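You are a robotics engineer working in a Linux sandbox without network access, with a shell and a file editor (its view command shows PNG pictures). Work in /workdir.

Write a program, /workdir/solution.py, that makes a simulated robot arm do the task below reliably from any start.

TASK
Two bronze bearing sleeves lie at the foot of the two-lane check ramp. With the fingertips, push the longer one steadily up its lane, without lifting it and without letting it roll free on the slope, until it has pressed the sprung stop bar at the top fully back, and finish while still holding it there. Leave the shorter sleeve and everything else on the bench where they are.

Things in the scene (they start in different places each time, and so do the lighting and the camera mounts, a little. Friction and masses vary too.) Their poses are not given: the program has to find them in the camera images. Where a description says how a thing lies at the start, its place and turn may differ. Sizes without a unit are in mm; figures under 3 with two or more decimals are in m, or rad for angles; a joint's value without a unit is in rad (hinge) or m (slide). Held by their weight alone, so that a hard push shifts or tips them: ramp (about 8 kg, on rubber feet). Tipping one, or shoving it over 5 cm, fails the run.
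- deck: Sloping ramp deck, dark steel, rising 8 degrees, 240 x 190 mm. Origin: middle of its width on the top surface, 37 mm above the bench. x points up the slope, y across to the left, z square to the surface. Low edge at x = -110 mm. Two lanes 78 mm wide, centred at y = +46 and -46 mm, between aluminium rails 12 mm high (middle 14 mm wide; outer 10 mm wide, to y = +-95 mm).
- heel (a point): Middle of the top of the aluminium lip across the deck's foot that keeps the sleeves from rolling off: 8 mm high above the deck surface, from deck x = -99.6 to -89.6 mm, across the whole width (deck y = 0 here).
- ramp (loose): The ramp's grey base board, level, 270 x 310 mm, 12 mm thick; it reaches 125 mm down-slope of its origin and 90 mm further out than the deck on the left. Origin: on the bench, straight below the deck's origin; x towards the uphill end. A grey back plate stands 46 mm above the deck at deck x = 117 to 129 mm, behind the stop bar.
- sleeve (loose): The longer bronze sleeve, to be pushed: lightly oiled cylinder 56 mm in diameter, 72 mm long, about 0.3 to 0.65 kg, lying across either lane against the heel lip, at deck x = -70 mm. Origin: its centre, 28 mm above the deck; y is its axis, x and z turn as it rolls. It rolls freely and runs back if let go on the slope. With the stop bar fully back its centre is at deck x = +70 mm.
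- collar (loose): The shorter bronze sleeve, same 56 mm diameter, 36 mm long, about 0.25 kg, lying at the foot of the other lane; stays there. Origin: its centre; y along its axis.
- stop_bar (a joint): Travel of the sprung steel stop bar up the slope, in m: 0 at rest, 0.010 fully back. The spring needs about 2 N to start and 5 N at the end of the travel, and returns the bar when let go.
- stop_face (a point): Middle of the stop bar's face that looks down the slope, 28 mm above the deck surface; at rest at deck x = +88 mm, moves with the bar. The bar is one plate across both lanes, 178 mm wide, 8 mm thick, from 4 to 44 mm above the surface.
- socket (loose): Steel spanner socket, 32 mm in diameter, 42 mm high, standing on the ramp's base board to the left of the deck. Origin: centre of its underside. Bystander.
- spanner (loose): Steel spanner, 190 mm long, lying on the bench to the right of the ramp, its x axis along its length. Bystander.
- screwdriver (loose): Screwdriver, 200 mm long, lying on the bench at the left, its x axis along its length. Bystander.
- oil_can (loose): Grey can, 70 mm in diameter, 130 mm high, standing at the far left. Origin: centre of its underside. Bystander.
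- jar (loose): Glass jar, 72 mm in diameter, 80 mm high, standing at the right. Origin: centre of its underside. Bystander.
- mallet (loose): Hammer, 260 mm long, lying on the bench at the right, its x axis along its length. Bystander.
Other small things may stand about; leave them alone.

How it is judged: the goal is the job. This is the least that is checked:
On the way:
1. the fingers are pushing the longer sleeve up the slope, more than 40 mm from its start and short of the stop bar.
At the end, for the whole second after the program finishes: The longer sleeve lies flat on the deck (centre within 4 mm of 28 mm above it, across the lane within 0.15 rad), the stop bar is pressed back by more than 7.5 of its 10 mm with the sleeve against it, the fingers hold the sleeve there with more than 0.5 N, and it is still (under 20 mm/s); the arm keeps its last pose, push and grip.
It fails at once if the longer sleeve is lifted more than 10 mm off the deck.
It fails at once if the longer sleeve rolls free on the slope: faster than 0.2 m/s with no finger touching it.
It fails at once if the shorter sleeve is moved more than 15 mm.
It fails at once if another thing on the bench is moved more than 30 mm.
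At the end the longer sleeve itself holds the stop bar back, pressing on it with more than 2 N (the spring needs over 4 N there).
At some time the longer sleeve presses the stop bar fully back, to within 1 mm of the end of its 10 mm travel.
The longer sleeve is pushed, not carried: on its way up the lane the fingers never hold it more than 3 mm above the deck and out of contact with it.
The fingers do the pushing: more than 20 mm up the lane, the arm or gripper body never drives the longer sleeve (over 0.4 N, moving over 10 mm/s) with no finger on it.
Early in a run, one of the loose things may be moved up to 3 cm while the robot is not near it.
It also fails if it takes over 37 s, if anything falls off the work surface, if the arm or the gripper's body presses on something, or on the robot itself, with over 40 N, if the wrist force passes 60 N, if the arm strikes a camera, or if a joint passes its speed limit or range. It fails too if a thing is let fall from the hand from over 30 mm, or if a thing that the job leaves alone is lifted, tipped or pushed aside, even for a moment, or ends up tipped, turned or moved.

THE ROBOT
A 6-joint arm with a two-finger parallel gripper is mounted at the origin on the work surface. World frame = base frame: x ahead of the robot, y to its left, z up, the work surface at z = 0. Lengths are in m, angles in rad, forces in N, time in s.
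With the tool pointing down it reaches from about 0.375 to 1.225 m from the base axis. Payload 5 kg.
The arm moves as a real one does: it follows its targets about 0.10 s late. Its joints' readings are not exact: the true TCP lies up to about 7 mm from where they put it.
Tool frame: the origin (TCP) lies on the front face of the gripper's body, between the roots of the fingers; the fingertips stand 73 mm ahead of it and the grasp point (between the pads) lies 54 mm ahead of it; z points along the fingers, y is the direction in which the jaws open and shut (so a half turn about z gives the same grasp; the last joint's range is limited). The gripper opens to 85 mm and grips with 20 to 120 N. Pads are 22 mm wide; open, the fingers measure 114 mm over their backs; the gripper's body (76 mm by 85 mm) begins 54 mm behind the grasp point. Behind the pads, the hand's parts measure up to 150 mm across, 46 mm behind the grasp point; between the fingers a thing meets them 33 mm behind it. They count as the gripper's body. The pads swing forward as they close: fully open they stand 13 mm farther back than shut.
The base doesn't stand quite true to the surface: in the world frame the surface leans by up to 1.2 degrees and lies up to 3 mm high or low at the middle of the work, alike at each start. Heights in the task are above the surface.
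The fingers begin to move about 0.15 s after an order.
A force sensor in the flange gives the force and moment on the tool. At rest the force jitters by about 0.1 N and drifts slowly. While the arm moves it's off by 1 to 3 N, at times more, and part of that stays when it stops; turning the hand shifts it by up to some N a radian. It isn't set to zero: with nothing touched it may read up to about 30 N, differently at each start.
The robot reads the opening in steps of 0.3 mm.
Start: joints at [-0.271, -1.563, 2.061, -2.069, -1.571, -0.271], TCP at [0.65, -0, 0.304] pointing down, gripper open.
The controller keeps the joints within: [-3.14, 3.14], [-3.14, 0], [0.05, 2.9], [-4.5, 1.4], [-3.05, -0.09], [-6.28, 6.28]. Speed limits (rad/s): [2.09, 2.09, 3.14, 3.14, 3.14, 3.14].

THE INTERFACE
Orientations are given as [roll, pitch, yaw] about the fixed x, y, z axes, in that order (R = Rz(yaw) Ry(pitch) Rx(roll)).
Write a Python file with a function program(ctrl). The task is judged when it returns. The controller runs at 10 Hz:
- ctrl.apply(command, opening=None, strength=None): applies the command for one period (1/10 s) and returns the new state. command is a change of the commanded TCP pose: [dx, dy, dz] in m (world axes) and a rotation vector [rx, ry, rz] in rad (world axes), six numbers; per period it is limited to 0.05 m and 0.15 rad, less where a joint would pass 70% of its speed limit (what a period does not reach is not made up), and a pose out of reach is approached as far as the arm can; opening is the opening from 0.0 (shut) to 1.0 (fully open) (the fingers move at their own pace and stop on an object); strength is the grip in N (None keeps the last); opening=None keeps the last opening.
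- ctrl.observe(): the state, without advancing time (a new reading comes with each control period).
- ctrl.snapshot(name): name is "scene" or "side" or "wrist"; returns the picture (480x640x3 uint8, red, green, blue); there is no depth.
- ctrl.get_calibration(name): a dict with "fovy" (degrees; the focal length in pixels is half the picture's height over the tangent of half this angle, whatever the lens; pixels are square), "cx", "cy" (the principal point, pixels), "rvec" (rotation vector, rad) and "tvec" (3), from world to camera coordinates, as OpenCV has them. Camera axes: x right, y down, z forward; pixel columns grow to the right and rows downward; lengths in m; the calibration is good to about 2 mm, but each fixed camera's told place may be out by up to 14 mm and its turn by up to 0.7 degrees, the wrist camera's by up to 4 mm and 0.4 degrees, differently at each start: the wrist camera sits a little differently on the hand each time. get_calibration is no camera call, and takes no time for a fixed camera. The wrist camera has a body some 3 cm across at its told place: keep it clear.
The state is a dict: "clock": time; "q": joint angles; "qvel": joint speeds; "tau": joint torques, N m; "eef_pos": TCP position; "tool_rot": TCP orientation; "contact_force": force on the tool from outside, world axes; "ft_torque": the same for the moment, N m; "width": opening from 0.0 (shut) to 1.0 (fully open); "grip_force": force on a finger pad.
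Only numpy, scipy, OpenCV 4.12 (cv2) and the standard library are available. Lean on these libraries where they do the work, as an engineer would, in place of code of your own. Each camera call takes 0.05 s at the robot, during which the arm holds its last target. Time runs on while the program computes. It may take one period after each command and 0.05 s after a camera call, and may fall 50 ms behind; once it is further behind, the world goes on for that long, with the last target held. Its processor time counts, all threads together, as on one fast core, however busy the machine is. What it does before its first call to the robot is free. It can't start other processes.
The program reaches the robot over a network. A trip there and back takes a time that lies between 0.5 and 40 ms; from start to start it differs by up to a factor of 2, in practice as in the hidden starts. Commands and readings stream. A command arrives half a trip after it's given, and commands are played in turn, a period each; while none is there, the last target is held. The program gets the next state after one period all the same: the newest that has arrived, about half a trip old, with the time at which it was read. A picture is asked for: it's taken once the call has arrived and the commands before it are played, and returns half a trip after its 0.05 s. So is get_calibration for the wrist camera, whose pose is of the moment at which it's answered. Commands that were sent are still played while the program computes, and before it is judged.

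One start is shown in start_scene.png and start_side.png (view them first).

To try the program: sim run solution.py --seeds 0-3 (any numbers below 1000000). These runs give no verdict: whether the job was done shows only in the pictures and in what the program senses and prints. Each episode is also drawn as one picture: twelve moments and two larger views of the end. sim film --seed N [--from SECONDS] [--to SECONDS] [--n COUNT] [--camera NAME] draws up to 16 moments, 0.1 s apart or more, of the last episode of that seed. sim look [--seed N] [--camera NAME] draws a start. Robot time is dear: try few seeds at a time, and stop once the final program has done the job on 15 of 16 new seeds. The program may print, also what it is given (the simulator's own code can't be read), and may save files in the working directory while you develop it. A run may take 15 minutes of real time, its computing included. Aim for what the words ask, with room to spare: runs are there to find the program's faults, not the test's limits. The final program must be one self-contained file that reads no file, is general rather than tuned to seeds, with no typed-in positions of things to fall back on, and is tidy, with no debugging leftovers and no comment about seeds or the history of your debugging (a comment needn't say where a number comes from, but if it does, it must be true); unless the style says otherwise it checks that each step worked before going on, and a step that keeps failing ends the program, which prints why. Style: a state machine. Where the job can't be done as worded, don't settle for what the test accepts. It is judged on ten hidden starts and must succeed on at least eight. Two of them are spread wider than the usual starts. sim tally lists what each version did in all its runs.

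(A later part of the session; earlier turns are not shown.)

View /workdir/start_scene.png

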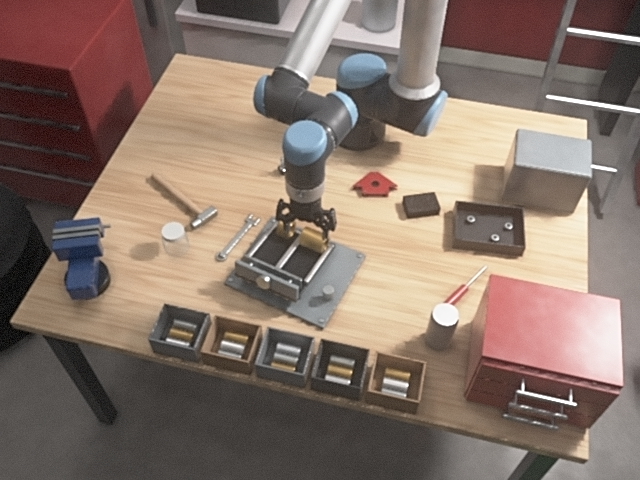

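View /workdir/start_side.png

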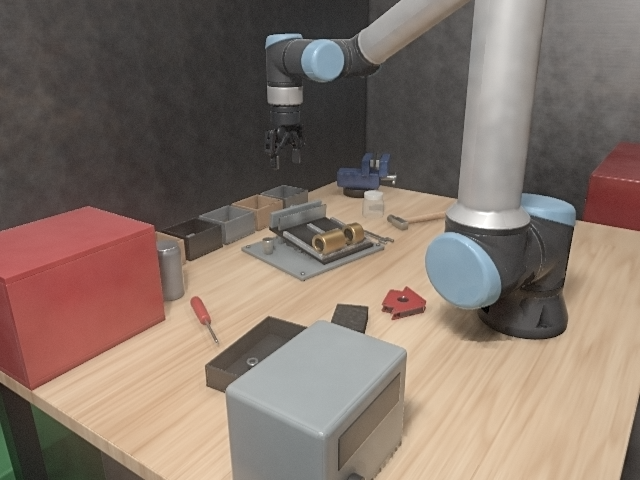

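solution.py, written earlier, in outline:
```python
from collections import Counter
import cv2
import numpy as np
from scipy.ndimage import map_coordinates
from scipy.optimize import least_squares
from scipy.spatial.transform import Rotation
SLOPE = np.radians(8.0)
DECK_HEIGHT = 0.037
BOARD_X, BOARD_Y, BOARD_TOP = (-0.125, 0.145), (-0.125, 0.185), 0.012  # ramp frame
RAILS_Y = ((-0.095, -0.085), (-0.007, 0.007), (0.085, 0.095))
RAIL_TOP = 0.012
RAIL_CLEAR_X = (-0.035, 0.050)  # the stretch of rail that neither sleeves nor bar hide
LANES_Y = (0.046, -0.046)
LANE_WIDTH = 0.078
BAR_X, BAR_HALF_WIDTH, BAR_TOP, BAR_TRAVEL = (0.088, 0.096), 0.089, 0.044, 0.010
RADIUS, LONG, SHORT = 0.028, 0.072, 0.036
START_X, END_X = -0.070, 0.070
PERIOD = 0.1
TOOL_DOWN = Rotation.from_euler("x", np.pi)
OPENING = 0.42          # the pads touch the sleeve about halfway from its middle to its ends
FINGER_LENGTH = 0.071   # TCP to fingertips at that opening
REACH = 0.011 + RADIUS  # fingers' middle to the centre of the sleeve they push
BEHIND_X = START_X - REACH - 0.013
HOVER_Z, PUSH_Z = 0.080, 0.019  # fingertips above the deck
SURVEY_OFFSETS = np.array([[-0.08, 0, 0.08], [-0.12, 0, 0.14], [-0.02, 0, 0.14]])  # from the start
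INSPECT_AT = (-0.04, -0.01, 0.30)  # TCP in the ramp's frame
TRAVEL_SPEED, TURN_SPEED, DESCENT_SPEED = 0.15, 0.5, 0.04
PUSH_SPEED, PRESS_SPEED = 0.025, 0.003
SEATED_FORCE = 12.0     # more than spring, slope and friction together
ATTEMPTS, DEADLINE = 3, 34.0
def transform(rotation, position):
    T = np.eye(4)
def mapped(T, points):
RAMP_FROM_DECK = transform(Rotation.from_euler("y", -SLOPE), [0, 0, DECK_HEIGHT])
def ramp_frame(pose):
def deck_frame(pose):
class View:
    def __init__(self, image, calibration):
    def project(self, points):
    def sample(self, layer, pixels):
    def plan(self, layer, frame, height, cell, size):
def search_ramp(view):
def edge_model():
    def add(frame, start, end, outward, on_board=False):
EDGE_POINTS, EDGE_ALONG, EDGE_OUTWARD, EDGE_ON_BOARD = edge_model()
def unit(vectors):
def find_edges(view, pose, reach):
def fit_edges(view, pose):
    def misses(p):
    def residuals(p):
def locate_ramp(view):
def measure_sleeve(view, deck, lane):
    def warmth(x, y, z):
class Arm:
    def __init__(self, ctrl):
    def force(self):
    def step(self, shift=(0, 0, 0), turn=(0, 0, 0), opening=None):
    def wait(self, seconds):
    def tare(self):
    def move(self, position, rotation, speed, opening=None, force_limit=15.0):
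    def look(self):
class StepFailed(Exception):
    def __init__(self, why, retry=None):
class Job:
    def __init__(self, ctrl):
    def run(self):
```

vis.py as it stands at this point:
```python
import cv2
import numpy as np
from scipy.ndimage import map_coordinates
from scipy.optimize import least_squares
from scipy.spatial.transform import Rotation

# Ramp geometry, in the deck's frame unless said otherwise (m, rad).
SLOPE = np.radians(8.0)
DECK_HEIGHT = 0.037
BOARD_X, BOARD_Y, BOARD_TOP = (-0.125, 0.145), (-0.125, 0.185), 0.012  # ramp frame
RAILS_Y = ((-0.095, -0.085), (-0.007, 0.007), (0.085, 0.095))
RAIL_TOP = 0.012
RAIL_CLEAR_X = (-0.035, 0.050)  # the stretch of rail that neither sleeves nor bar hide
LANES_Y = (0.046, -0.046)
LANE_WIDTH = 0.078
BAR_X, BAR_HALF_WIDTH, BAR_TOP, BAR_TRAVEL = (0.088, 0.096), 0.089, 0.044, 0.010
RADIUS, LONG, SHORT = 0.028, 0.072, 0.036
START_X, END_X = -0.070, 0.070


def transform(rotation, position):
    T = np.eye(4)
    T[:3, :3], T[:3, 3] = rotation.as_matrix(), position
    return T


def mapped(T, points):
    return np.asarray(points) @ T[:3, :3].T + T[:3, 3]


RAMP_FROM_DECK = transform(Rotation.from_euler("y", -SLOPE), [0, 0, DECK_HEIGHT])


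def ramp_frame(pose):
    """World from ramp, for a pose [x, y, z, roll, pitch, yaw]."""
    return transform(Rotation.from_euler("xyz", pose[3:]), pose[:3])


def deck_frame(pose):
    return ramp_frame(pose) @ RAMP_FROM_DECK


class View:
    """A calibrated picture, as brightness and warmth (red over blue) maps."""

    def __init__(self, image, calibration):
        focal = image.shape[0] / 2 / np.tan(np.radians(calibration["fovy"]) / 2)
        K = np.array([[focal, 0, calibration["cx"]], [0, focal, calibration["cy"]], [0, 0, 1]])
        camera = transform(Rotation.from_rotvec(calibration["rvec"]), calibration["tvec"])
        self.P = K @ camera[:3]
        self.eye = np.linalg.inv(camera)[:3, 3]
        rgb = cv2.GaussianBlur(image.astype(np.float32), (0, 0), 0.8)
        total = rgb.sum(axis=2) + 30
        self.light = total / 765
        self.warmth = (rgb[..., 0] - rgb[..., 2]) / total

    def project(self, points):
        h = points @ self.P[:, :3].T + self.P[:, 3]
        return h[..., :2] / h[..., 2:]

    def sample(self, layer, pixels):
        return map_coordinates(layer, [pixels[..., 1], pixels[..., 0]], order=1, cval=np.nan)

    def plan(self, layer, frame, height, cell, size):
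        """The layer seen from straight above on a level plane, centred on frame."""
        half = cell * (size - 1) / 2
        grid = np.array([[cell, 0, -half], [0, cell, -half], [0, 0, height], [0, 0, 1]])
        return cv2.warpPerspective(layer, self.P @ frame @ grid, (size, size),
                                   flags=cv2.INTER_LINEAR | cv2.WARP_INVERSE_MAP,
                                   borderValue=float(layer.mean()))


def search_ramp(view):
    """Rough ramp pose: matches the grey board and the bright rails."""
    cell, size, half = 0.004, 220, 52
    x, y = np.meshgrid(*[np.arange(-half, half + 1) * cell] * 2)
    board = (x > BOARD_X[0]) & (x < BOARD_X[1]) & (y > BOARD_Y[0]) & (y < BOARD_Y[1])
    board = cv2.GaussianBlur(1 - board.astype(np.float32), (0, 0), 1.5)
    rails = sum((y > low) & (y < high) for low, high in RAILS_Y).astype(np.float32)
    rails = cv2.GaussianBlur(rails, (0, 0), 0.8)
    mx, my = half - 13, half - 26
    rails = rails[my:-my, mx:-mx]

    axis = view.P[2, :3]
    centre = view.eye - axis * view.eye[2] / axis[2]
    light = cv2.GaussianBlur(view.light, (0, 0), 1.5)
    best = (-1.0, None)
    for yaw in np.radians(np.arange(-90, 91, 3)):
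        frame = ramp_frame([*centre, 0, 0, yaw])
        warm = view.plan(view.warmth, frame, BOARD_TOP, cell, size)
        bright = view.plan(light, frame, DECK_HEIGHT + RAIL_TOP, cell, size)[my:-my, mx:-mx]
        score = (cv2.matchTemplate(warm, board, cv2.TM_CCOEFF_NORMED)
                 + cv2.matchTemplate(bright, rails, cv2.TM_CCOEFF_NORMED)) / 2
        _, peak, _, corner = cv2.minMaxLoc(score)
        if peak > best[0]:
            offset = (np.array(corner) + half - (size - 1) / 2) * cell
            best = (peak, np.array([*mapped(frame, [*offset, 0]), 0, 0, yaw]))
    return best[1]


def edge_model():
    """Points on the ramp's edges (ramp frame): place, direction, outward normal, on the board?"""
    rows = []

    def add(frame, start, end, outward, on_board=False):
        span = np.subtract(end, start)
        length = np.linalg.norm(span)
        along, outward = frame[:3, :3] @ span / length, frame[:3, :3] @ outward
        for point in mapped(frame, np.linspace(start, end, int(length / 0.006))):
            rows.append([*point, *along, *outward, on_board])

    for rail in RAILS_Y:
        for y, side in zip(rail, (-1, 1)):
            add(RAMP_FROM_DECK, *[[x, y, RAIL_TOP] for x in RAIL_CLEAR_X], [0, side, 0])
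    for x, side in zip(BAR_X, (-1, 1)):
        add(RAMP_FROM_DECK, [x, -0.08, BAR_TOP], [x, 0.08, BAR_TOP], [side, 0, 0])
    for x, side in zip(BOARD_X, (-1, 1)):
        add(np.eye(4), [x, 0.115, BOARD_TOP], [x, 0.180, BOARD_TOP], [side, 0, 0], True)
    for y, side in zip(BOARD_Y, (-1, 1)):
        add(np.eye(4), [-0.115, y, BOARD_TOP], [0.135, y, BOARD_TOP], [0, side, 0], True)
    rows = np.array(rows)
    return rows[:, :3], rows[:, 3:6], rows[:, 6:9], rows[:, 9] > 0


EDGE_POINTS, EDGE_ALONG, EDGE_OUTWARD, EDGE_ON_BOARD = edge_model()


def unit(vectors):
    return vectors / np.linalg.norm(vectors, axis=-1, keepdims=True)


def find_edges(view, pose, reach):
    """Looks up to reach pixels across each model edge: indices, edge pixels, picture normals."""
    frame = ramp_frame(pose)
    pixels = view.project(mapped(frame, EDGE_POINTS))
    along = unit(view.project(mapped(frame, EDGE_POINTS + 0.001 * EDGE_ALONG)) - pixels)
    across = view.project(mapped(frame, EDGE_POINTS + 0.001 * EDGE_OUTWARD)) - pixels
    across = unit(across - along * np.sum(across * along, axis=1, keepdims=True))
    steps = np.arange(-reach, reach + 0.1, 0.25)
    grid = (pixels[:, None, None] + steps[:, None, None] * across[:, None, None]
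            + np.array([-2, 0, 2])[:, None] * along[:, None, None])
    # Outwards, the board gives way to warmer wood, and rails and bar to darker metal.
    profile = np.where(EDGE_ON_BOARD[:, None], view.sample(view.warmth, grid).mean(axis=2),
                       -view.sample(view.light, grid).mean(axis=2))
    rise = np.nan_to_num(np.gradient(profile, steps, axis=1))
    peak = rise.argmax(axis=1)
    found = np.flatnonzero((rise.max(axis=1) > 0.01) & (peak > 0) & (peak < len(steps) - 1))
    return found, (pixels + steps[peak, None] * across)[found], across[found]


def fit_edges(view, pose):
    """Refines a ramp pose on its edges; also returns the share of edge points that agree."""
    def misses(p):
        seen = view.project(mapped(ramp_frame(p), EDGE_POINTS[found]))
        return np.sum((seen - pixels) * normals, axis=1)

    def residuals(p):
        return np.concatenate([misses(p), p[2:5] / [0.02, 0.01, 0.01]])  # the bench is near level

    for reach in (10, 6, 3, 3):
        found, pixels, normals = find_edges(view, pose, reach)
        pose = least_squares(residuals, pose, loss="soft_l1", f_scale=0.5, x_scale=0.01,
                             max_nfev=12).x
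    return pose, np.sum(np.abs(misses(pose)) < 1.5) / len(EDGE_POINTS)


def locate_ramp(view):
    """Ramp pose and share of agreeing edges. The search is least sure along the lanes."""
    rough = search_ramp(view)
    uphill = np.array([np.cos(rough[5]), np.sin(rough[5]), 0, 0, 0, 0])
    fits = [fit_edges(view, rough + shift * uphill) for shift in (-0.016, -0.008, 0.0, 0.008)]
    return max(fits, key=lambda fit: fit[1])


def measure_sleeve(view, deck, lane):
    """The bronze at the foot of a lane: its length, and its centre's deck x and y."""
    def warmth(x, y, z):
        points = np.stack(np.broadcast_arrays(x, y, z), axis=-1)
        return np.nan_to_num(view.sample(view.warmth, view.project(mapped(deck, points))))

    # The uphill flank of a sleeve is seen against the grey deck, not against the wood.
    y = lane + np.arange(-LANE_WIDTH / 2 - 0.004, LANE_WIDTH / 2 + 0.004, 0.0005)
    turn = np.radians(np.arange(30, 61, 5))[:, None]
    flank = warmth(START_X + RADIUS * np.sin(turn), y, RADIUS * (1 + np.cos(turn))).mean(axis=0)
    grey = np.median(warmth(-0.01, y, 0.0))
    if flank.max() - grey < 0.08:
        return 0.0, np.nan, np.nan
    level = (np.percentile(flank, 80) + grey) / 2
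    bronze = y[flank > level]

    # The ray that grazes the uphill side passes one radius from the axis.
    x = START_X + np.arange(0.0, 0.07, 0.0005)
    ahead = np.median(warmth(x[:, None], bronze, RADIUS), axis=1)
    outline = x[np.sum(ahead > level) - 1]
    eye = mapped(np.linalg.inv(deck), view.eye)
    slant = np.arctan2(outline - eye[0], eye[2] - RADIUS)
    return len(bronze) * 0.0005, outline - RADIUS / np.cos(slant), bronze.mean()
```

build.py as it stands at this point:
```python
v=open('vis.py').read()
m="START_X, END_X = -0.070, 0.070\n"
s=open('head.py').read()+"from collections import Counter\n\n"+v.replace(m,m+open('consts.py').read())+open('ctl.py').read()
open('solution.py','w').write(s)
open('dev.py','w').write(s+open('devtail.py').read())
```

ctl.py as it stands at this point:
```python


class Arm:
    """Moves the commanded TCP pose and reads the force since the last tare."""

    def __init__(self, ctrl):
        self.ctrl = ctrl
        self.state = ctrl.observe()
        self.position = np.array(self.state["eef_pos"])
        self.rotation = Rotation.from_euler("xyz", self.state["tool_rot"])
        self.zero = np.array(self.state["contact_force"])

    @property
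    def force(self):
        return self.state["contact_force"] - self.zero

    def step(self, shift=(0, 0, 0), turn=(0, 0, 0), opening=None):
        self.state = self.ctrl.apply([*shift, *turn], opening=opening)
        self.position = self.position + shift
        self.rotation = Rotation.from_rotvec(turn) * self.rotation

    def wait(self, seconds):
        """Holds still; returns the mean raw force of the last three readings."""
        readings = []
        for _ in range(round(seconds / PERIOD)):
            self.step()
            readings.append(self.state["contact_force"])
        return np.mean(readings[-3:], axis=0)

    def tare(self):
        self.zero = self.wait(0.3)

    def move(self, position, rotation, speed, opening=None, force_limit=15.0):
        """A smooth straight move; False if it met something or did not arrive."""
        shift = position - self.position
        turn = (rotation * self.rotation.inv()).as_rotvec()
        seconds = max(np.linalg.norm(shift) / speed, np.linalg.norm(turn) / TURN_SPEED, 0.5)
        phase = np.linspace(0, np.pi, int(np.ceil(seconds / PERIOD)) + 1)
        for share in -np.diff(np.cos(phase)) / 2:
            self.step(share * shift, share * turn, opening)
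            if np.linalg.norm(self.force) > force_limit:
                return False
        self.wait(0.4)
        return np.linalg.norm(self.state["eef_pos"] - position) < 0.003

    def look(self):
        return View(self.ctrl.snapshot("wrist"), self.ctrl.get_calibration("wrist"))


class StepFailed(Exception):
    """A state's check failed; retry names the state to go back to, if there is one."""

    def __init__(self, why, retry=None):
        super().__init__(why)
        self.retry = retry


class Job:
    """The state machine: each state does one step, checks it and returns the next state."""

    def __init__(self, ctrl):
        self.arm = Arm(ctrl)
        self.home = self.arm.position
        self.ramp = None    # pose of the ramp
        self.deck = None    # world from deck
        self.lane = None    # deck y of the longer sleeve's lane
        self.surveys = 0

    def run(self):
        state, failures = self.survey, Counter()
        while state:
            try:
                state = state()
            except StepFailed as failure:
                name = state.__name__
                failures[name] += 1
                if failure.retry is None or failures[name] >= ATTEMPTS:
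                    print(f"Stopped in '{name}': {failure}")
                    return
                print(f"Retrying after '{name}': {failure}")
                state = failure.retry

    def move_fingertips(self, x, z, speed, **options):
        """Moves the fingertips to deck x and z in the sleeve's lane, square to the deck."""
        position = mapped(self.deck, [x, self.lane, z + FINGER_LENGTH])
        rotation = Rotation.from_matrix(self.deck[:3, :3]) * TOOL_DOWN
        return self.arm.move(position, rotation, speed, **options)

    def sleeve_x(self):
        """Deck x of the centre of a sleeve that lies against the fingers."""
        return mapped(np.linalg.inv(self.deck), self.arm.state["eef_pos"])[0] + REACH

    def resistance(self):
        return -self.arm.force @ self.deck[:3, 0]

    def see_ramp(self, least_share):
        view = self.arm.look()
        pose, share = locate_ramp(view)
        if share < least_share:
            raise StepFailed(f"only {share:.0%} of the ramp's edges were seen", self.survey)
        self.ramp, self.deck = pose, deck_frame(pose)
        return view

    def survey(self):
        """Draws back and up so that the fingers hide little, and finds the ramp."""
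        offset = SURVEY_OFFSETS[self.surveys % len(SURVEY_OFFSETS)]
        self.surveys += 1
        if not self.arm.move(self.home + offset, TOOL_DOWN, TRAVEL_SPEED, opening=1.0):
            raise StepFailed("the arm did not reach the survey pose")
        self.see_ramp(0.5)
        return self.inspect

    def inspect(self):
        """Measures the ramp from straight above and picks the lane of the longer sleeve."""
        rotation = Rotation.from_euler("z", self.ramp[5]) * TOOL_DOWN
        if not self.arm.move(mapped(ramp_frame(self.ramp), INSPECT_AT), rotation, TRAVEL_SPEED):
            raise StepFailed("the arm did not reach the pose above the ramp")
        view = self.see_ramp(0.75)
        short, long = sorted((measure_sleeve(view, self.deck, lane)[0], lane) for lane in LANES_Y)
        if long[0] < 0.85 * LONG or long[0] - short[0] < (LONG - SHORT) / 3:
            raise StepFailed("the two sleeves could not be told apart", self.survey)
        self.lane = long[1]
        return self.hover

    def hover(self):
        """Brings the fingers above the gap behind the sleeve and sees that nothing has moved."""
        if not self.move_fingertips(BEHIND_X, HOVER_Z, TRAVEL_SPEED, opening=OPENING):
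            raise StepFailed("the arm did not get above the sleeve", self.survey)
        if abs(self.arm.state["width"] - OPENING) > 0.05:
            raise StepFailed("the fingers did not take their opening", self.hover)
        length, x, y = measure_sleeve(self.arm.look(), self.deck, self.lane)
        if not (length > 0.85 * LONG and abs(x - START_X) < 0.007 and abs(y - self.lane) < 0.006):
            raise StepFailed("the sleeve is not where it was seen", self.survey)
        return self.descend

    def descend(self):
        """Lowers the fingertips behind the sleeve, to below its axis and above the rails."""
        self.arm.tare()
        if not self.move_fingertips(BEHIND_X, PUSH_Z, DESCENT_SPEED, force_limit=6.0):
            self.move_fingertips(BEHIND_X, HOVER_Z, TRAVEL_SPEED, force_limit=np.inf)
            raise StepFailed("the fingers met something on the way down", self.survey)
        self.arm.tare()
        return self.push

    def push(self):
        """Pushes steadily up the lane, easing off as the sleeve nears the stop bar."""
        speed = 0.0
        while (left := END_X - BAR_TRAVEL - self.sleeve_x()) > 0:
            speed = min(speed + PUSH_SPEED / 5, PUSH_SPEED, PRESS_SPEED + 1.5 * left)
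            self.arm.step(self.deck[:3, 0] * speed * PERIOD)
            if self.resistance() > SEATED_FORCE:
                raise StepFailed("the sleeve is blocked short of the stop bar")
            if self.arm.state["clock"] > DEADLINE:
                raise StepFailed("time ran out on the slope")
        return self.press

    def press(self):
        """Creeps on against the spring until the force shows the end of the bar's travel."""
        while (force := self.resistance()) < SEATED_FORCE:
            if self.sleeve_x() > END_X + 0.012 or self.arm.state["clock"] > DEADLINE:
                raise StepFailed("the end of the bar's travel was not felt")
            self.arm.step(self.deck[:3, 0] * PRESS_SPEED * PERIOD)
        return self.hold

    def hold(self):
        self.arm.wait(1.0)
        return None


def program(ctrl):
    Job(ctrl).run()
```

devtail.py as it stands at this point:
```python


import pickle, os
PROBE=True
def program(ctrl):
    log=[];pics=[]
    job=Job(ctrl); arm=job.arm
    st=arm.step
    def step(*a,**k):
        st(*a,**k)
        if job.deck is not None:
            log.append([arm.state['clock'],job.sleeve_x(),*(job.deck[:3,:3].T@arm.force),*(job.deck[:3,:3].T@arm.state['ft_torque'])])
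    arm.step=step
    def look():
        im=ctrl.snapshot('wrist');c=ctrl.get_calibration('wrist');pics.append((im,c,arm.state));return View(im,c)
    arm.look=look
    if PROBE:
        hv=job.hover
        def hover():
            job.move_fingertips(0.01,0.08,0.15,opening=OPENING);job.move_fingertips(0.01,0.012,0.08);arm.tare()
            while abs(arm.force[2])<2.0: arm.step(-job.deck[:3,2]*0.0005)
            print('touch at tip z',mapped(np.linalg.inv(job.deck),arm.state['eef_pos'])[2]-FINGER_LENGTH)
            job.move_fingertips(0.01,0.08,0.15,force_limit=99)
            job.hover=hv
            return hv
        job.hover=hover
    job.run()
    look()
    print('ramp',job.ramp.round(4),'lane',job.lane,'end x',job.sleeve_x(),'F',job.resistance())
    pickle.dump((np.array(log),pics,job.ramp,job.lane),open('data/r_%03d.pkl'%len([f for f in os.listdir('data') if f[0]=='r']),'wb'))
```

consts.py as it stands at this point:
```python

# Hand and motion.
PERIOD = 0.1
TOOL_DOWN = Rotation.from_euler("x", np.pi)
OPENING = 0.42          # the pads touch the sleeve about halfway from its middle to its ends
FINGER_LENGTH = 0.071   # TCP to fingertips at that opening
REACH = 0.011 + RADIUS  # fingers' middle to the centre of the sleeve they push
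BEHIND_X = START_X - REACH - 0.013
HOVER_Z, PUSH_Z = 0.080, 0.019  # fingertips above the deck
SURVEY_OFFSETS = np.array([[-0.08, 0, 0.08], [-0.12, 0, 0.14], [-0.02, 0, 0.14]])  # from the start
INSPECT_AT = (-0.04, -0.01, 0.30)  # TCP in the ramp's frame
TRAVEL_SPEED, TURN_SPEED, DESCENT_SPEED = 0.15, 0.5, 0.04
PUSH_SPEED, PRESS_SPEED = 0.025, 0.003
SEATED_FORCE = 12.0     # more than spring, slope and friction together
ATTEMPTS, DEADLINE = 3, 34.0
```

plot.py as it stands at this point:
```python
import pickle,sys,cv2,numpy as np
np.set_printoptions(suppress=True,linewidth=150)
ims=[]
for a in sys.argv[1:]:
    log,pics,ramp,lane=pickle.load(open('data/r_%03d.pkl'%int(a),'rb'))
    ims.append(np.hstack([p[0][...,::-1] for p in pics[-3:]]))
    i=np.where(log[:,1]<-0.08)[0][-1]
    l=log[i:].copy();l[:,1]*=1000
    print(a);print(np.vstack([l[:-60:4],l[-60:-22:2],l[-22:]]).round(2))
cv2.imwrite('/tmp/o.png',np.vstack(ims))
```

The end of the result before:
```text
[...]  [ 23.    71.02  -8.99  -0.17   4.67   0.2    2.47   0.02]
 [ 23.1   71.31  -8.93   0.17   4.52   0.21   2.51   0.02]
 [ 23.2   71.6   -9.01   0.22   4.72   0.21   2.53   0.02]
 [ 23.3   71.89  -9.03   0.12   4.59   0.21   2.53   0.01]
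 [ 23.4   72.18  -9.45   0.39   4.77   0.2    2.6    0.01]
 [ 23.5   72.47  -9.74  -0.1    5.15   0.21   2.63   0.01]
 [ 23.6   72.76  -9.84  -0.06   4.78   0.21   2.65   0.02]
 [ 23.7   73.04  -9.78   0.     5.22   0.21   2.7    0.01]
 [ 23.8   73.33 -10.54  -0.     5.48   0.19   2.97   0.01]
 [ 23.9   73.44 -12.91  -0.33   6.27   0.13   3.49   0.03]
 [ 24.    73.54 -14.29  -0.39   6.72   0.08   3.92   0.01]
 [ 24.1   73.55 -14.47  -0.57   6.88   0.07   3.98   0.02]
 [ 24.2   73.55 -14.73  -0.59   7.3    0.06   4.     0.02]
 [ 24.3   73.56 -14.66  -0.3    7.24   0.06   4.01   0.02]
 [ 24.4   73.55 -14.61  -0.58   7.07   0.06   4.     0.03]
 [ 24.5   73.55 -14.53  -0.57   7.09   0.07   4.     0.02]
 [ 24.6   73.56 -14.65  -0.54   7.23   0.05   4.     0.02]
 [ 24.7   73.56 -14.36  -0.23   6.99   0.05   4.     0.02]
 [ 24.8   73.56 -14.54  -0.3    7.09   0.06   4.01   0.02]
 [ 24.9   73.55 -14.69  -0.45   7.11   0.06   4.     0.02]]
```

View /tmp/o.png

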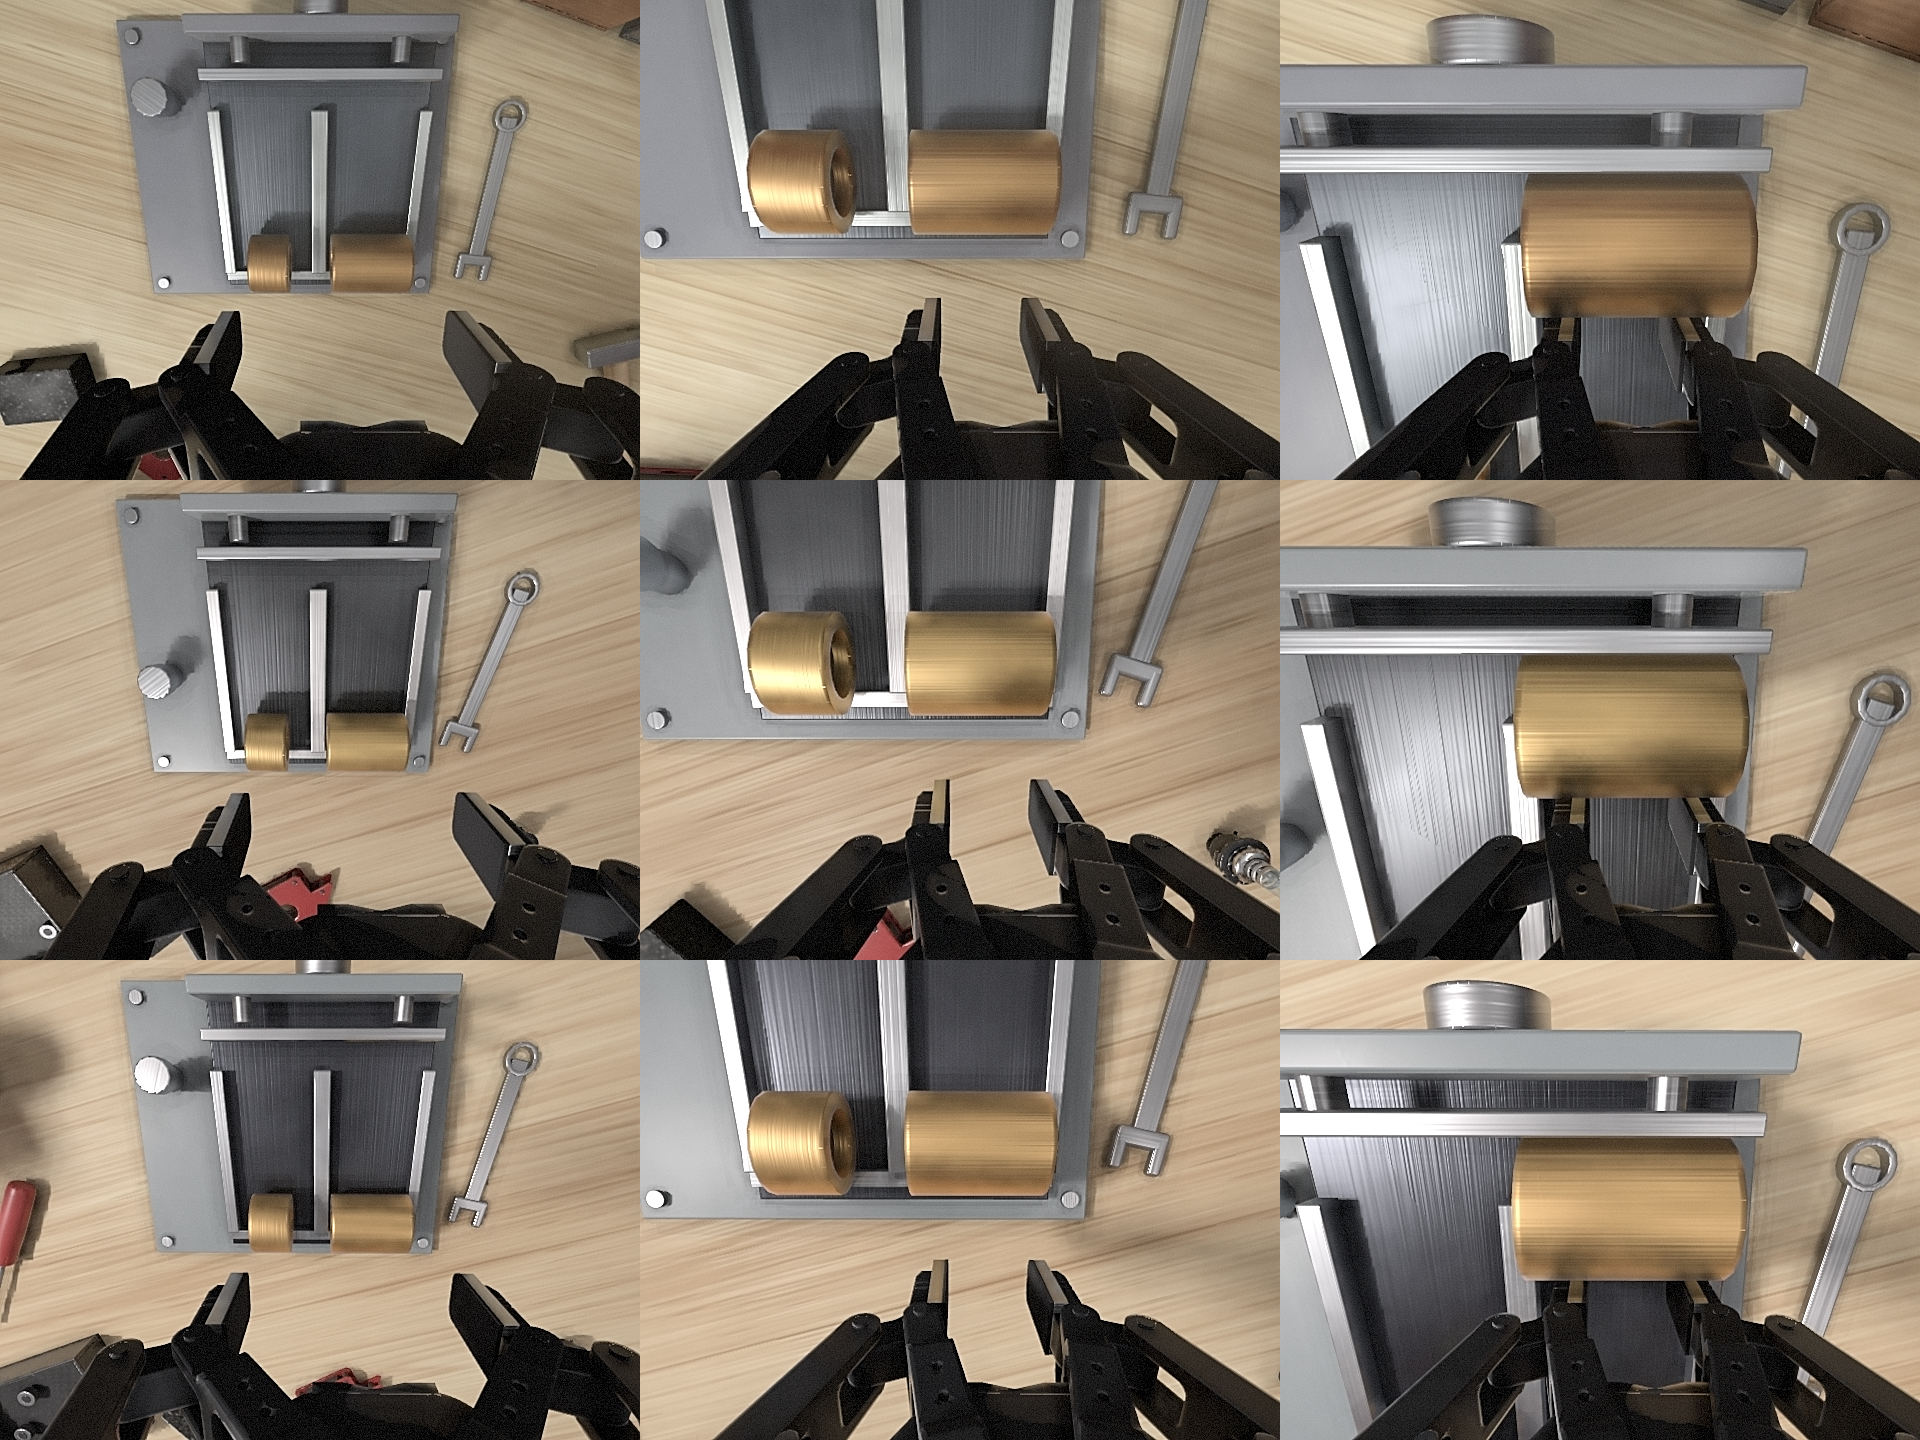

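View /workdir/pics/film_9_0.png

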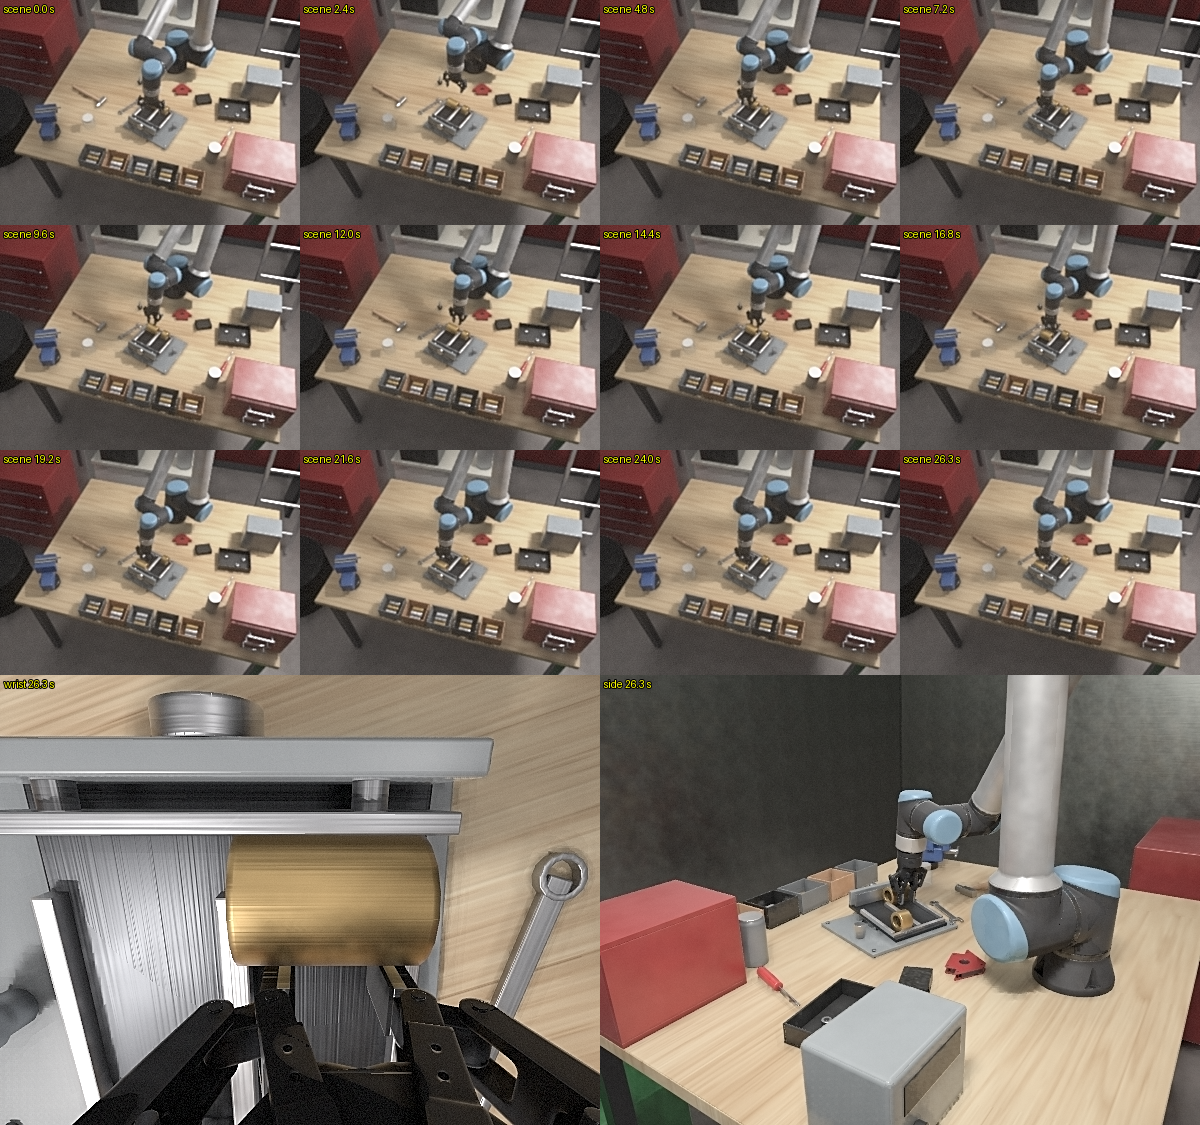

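```bash
cd /workdir; python3 - <<'E'
s=open('vis.py').read()
s=s.replace("0.004, 220, 52","0.004, 256, 52")
s=s.replace("RADIUS, LONG","PLATE_X, PLATE_TOP = (0.117, 0.129), 0.046\nRADIUS, LONG",1)
s=s.replace('''    def plan(self''','''    def at(self, layer, frame, x, y, z):
        """The layer at points of a frame, given as coordinate arrays that broadcast together."""
        points = np.stack(np.broadcast_arrays(x, y, z), axis=-1)
        return np.nan_to_num(self.sample(layer, self.project(mapped(frame, points))))

    def plan(self''')
s=s.replace('''    def warmth(x, y, z):
        points = np.stack(np.broadcast_arrays(x, y, z), axis=-1)
        return np.nan_to_num(view.sample(view.warmth, view.project(mapped(deck, points))))
''','''    warmth = partial(view.at, view.warmth, deck)
''').replace("flank.max() - grey < 0.08","flank.max() - grey < BRONZE_WARMTH")
s=s.replace("START_X, END_X =","BRONZE_WARMTH = 0.08  # least by which bronze is warmer than grey metal in a picture\nSTART_X, END_X =")
s+='''

def sleeve_is_at(view, deck, x, lane):
    """Whether bronze shows where a sleeve near the stop bar would be, judged against the plate."""
    y = lane + np.linspace(-0.03, 0.03, 31)
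    top = view.at(view.warmth, deck, x + np.linspace(-0.02, 0.02, 21)[:, None], y, 1.8 * RADIUS)
    plate = view.at(view.warmth, deck, np.mean(PLATE_X), y, PLATE_TOP)
    return np.median(top) - np.median(plate) > BRONZE_WARMTH


def measure_bar_travel(view, deck, lane):
    """The stop bar's travel, from the edges of its top and those of the back plate's top."""
    step = 0.0002
    x = np.arange(0.075, 0.140, step)
    y = lane / 2 + np.linspace(-0.04, 0.04, 41)
    light, warmth = (view.at(layer, deck, x[:, None], y, (BAR_TOP + PLATE_TOP) / 2)
                     for layer in (view.light, view.warmth))
    change = np.hypot(np.gradient(light, axis=0), 2 * np.gradient(warmth, axis=0))
    edge = np.sqrt(np.median(change, axis=1))
    offset, travel = np.meshgrid(np.arange(-0.007, 0.007, step),
                                 np.arange(-0.002, BAR_TRAVEL + 0.002, step))
    places = [offset + travel + a for a in BAR_X] + [offset + a for a in PLATE_X]
    return travel.flat[np.interp(places, x, edge).sum(axis=0).argmax()]
'''
open('vis.py','w').write(s)

s=open('ctl.py').read()
a=s.index('''        return self.press

    def press''');b=s.index('\n\ndef program')
s=s[:a]+'''        if not sleeve_is_at(self.arm.look(), self.deck, self.sleeve_x(), self.lane):
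            raise StepFailed("the sleeve did not come up the lane with the fingers")
        return self.press

    def press(self):
        """Creeps on against the spring until the force rises sharply at the end of the travel."""
        recent = deque([self.resistance()], maxlen=4)
        while recent[-1] < SEATED_FORCE or recent[-1] - recent[0] < SEATED_RISE:
            if recent[-1] > MAX_FORCE:
                break
            if self.sleeve_x() > END_X + 0.015:
                raise StepFailed("the end of the bar's travel was not felt")
            self.advance(PRESS_SPEED)
            recent.append(self.resistance())
        return self.hold

    def hold(self):
        """Keeps the push and confirms that the sleeve holds the bar fully back."""
        self.arm.wait(0.8)
        force = self.resistance()
        travel = measure_bar_travel(self.arm.look(), self.deck, self.lane)
        if travel < BAR_TRAVEL - 0.001 or force < SEATED_FORCE - 2:
            raise StepFailed(f"the bar is {travel * 1000:.1f} mm back under {force:.1f} N",
                             self.press if force < MAX_FORCE else None)
        print(f"Done: the sleeve holds the bar {travel * 1000:.1f} mm back under {force:.1f} N")
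        return None
'''+s[b:]
s=s.replace('''            self.arm.step(self.deck[:3, 0] * speed * PERIOD)
''','''            self.advance(speed)
''').replace('''            if self.arm.state["clock"] > DEADLINE:
                raise StepFailed("time ran out on the slope")
''','').replace('''    def sleeve_x(self)''','''    def advance(self, speed):
        """One period's motion up the slope."""
        if self.arm.state["clock"] > DEADLINE:
            raise StepFailed("time ran out")
        self.arm.step(self.deck[:3, 0] * speed * PERIOD)

    def sleeve_x(self)''').replace('''            if self.resistance() > SEATED_FORCE:
                raise StepFailed("the sleeve is blocked''','''            if self.resistance() > BLOCKED_FORCE:
                raise StepFailed("the sleeve is blocked''')
open('ctl.py','w').write(s)
s=open('consts.py').read()
s=s.replace("0.071   # TCP to fingertips at that opening","0.073   # TCP to fingertips").replace("0.080, 0.019","0.080, 0.021")
s=s.replace("[-0.12, 0, 0.14], [-0.02, 0, 0.14]","[-0.04, 0, 0.16], [-0.13, 0, 0.14]")
s=s.replace("SEATED_FORCE = 12.0     # more than spring, slope and friction together\n","SEATED_FORCE = 11.0     # more than the first touch of the spring gives\nSEATED_RISE = 2.5       # within three periods: far more than the spring's rate gives\nBLOCKED_FORCE, MAX_FORCE = 15.0, 24.0\n").replace("34.0","35.0")
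open('consts.py','w').write(s)
s=open('build.py').read().replace('import Counter\\n','import Counter, deque\\nfrom functools import partial\\n')
open('build.py','w').write(s)
E
sed -i 's/PROBE=True/PROBE=False/' devtail.py; python3 build.py
cat > t3.py <<'E'
from solution import *
import pickle,glob
for f in sorted(glob.glob('data/r_*')):
    log,pics,ramp,lane=pickle.load(open(f,'rb')); d=deck_frame(ramp)
    V=[View(p[0],p[1]) for p in pics]
    print(f,round(locate_ramp(V[0])[1],2),round(locate_ramp(V[1])[1],2),[round(measure_sleeve(V[1],d,l)[0]*1000) for l in LANES_Y],(np.array(measure_sleeve(V[2],d,lane))*1000).round(1),[(round(measure_bar_travel(v,d,lane)*1000,1),bool(sleeve_is_at(v,d,.065,lane))) for v in V[3:]],log[-1,1].round(4))
E
python3 t3.py
for s in $(seq 100 139); do sim look --seed $s --camera wrist; done | awk '{print $2}' > looks.txt
cat > t4.py <<'E'
from solution import *
import pickle
c=pickle.load(open('data/c_0.pkl','rb'))[0][2]; ims=[]
for i,f in enumerate(open('looks.txt').read().split()):
    im=cv2.imread(f); v=View(im[...,::-1],c); p,q=locate_ramp(v); print(100+i,(p[:3]*1000).round(1),np.degrees(p[3:]).round(1),round(q,2))
    for a in v.project(mapped(ramp_frame(p),EDGE_POINTS)): cv2.circle(im,tuple(a.round().astype(int)),2,(0,0,255),-1)
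    ims.append(cv2.resize(im,(256,192),interpolation=cv2.INTER_AREA))
cv2.imwrite('/tmp/o.png',np.vstack([np.hstack(ims[i:i+8]) for i in range(0,40,8)]))
E
python3 t4.py
cat > reach.py <<'E'
import numpy as np
def program(ctrl):
    for i in range(6): ctrl.apply([0,0,-0.01,0,-0.14/6,0])
    for i in range(18):
        s=ctrl.apply([-0.02,0,0,0,0,0])
        if i>11: print(s['eef_pos'].round(3),s['q'].round(2))
    for i in range(4): s=ctrl.apply([0]*6)
    print(s['eef_pos'].round(3),s['q'].round(2),s['tool_rot'])
E
sim run reach.py --seeds 0
```

View /tmp/o.png

```text
data/r_000.pkl 1.0 0.99 [39, 78] [ 73.  -70.5 -47.2] [(np.float64(11.2), True)] 0.0728
data/r_001.pkl 0.99 0.97 [40, 74] [ 72.  -71.  -45.2] [(np.float64(10.0), True)] 0.0724
data/r_002.pkl 1.0 0.99 [44, 76] [ 72.5 -71.  -45.5] [(np.float64(9.2), True)] 0.0736
100 [588.2  45.7  -6.5] [ -0.7   0.7 -17.8] 1.0
101 [599.6  80.9  -4.6] [-0.4  0.9  3.4] 0.98
102 [574.  -32.8  -9.2] [-0.3  0.8 -7.8] 0.88
103 [ 562.2 -100.    -5.8] [ 0.   1.  13.2] 0.96
104 [545.3  -5.7  -4.2] [ -0.3   0.5 -14.5] 0.95
105 [574.3  25.5  -6.7] [-0.1  0.8  0.3] 0.97
106 [622.7 -37.4  -5.4] [ 0.   1.1 -1.8] 0.91
107 [546.5 -40.8  -8. ] [0.4 0.5 8.6] 0.81
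108 [597.9 -74.2  -8.5] [-0.1  1.  -6.2] 0.91
109 [490.2 128.8  -4.9] [-0.9  0.4 -6.9] 0.8
110 [605.8 -80.5  -4.1] [ 0.   0.7 -0.1] 0.93
111 [ 603.6 -104.3   -5. ] [0.2 0.5 5.9] 0.95
112 [535.2  87.2  -5.9] [-0.1  0.8 18.4] 0.82
113 [545.3 -57.1  -5.5] [-0.3  0.7  3.7] 0.75
114 [557.3  65.   -7.4] [ -0.5   0.6 -14.3] 0.96
115 [578.2 -65.4 -10.9] [ 0.1  0.6 11.7] 0.89
116 [512.5  57.2  -4.7] [-0.5  0.5 16.6] 0.8
117 [534.6 -37.8  -7.9] [-0.2  0.8 -5.6] 0.81
118 [608.2 -36.8  -7. ] [-0.1  1.2 14.3] 0.92
119 [593.6 -21.6  -4.1] [ -0.5   1.  -14.1] 0.97
120 [612.2 -77.9  -7.4] [0.  0.6 5.3] 0.95
121 [568.5 -93.   -5.2] [0.  0.8 2.7] 0.91
122 [ 554.2 -152.8   -6.6] [ -0.2   0.4 -11.5] 0.74
123 [ 555.3 -186.3   -1.5] [ -0.3   0.3 -12. ] 0.74
124 [602.7  -5.3  -7.7] [-0.2  0.5  9.3] 0.94
125 [529.1 102.9  -4.3] [ -0.8   0.6 -12.6] 0.9
126 [595.7  62.4  -7.5] [-0.5  0.9 18.1] 0.93
127 [617.5 -50.7  -9.1] [ 0.3  0.8 15.1] 0.94
128 [593.1  75.2  -7. ] [ 0.1  0.8 16.7] 0.92
129 [ 554.7 -123.    -6.1] [ 0.3  0.9 14.4] 0.93
130 [522.6 -63.7  -4.9] [-0.5  0.5 -3.6] 0.71
131 [509.1 -42.8  -5. ] [  0.1   0.5 -13.5] 0.75
132 [532.1  67.3  -2.4] [-0.2  1.3 14.1] 0.86
133 [529.  -84.9  -4.5] [-0.1  0.1  2.3] 0.74
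134 [566.9 -86.1  -6.6] [ 0.1  0.7 10. ] 0.95
135 [591.4  67.8  -8.4] [-0.   1.2 18.3] 0.93
136 [557.  -20.6  -7.8] [-0.1  0.7 -9.3] 0.9
137 [584.5  34.1  -8.7] [-0.4  0.6  4.4] 0.95
138 [588.7 104.   -3.6] [-0.   0.7 16.1] 0.89
139 [579.7 123.6  -5.7] [ -1.1   0.6 -16.4] 0.99
seed 0: ran (4.13 s)
  peaks (forces smoothed over 0.04 s; joint_speed as a share of its limit): {'wrist_N': 2.26, 'joint_speed': 0.43}
  printed:
    [ 0.418 -0.     0.244] [-0.47 -2.02  2.55 -2.23 -1.51 -0.46]
    [ 0.397 -0.     0.244] [-0.49 -2.08  2.57 -2.19 -1.5  -0.49]
    [ 0.377 -0.     0.244] [-0.53 -2.14  2.6  -2.15 -1.5  -0.52]
    [ 0.357 -0.     0.244] [-0.56 -2.21  2.62 -2.1  -1.5  -0.56]
    [ 0.337 -0.     0.244] [-0.6  -2.29  2.64 -2.04 -1.49 -0.6 ]
    [ 0.317 -0.     0.244] [-0.65 -2.37  2.66 -1.97 -1.49 -0.65]
    [ 0.29  -0.     0.244] [-0.73 -2.49  2.68 -1.86 -1.48 -0.73] [ 3.14135538e+00 -1.40319951e-01 -1.24453036e-04]
seed 0 drawn, picture: /workdir/pics/film_10_0.png
1 run
```

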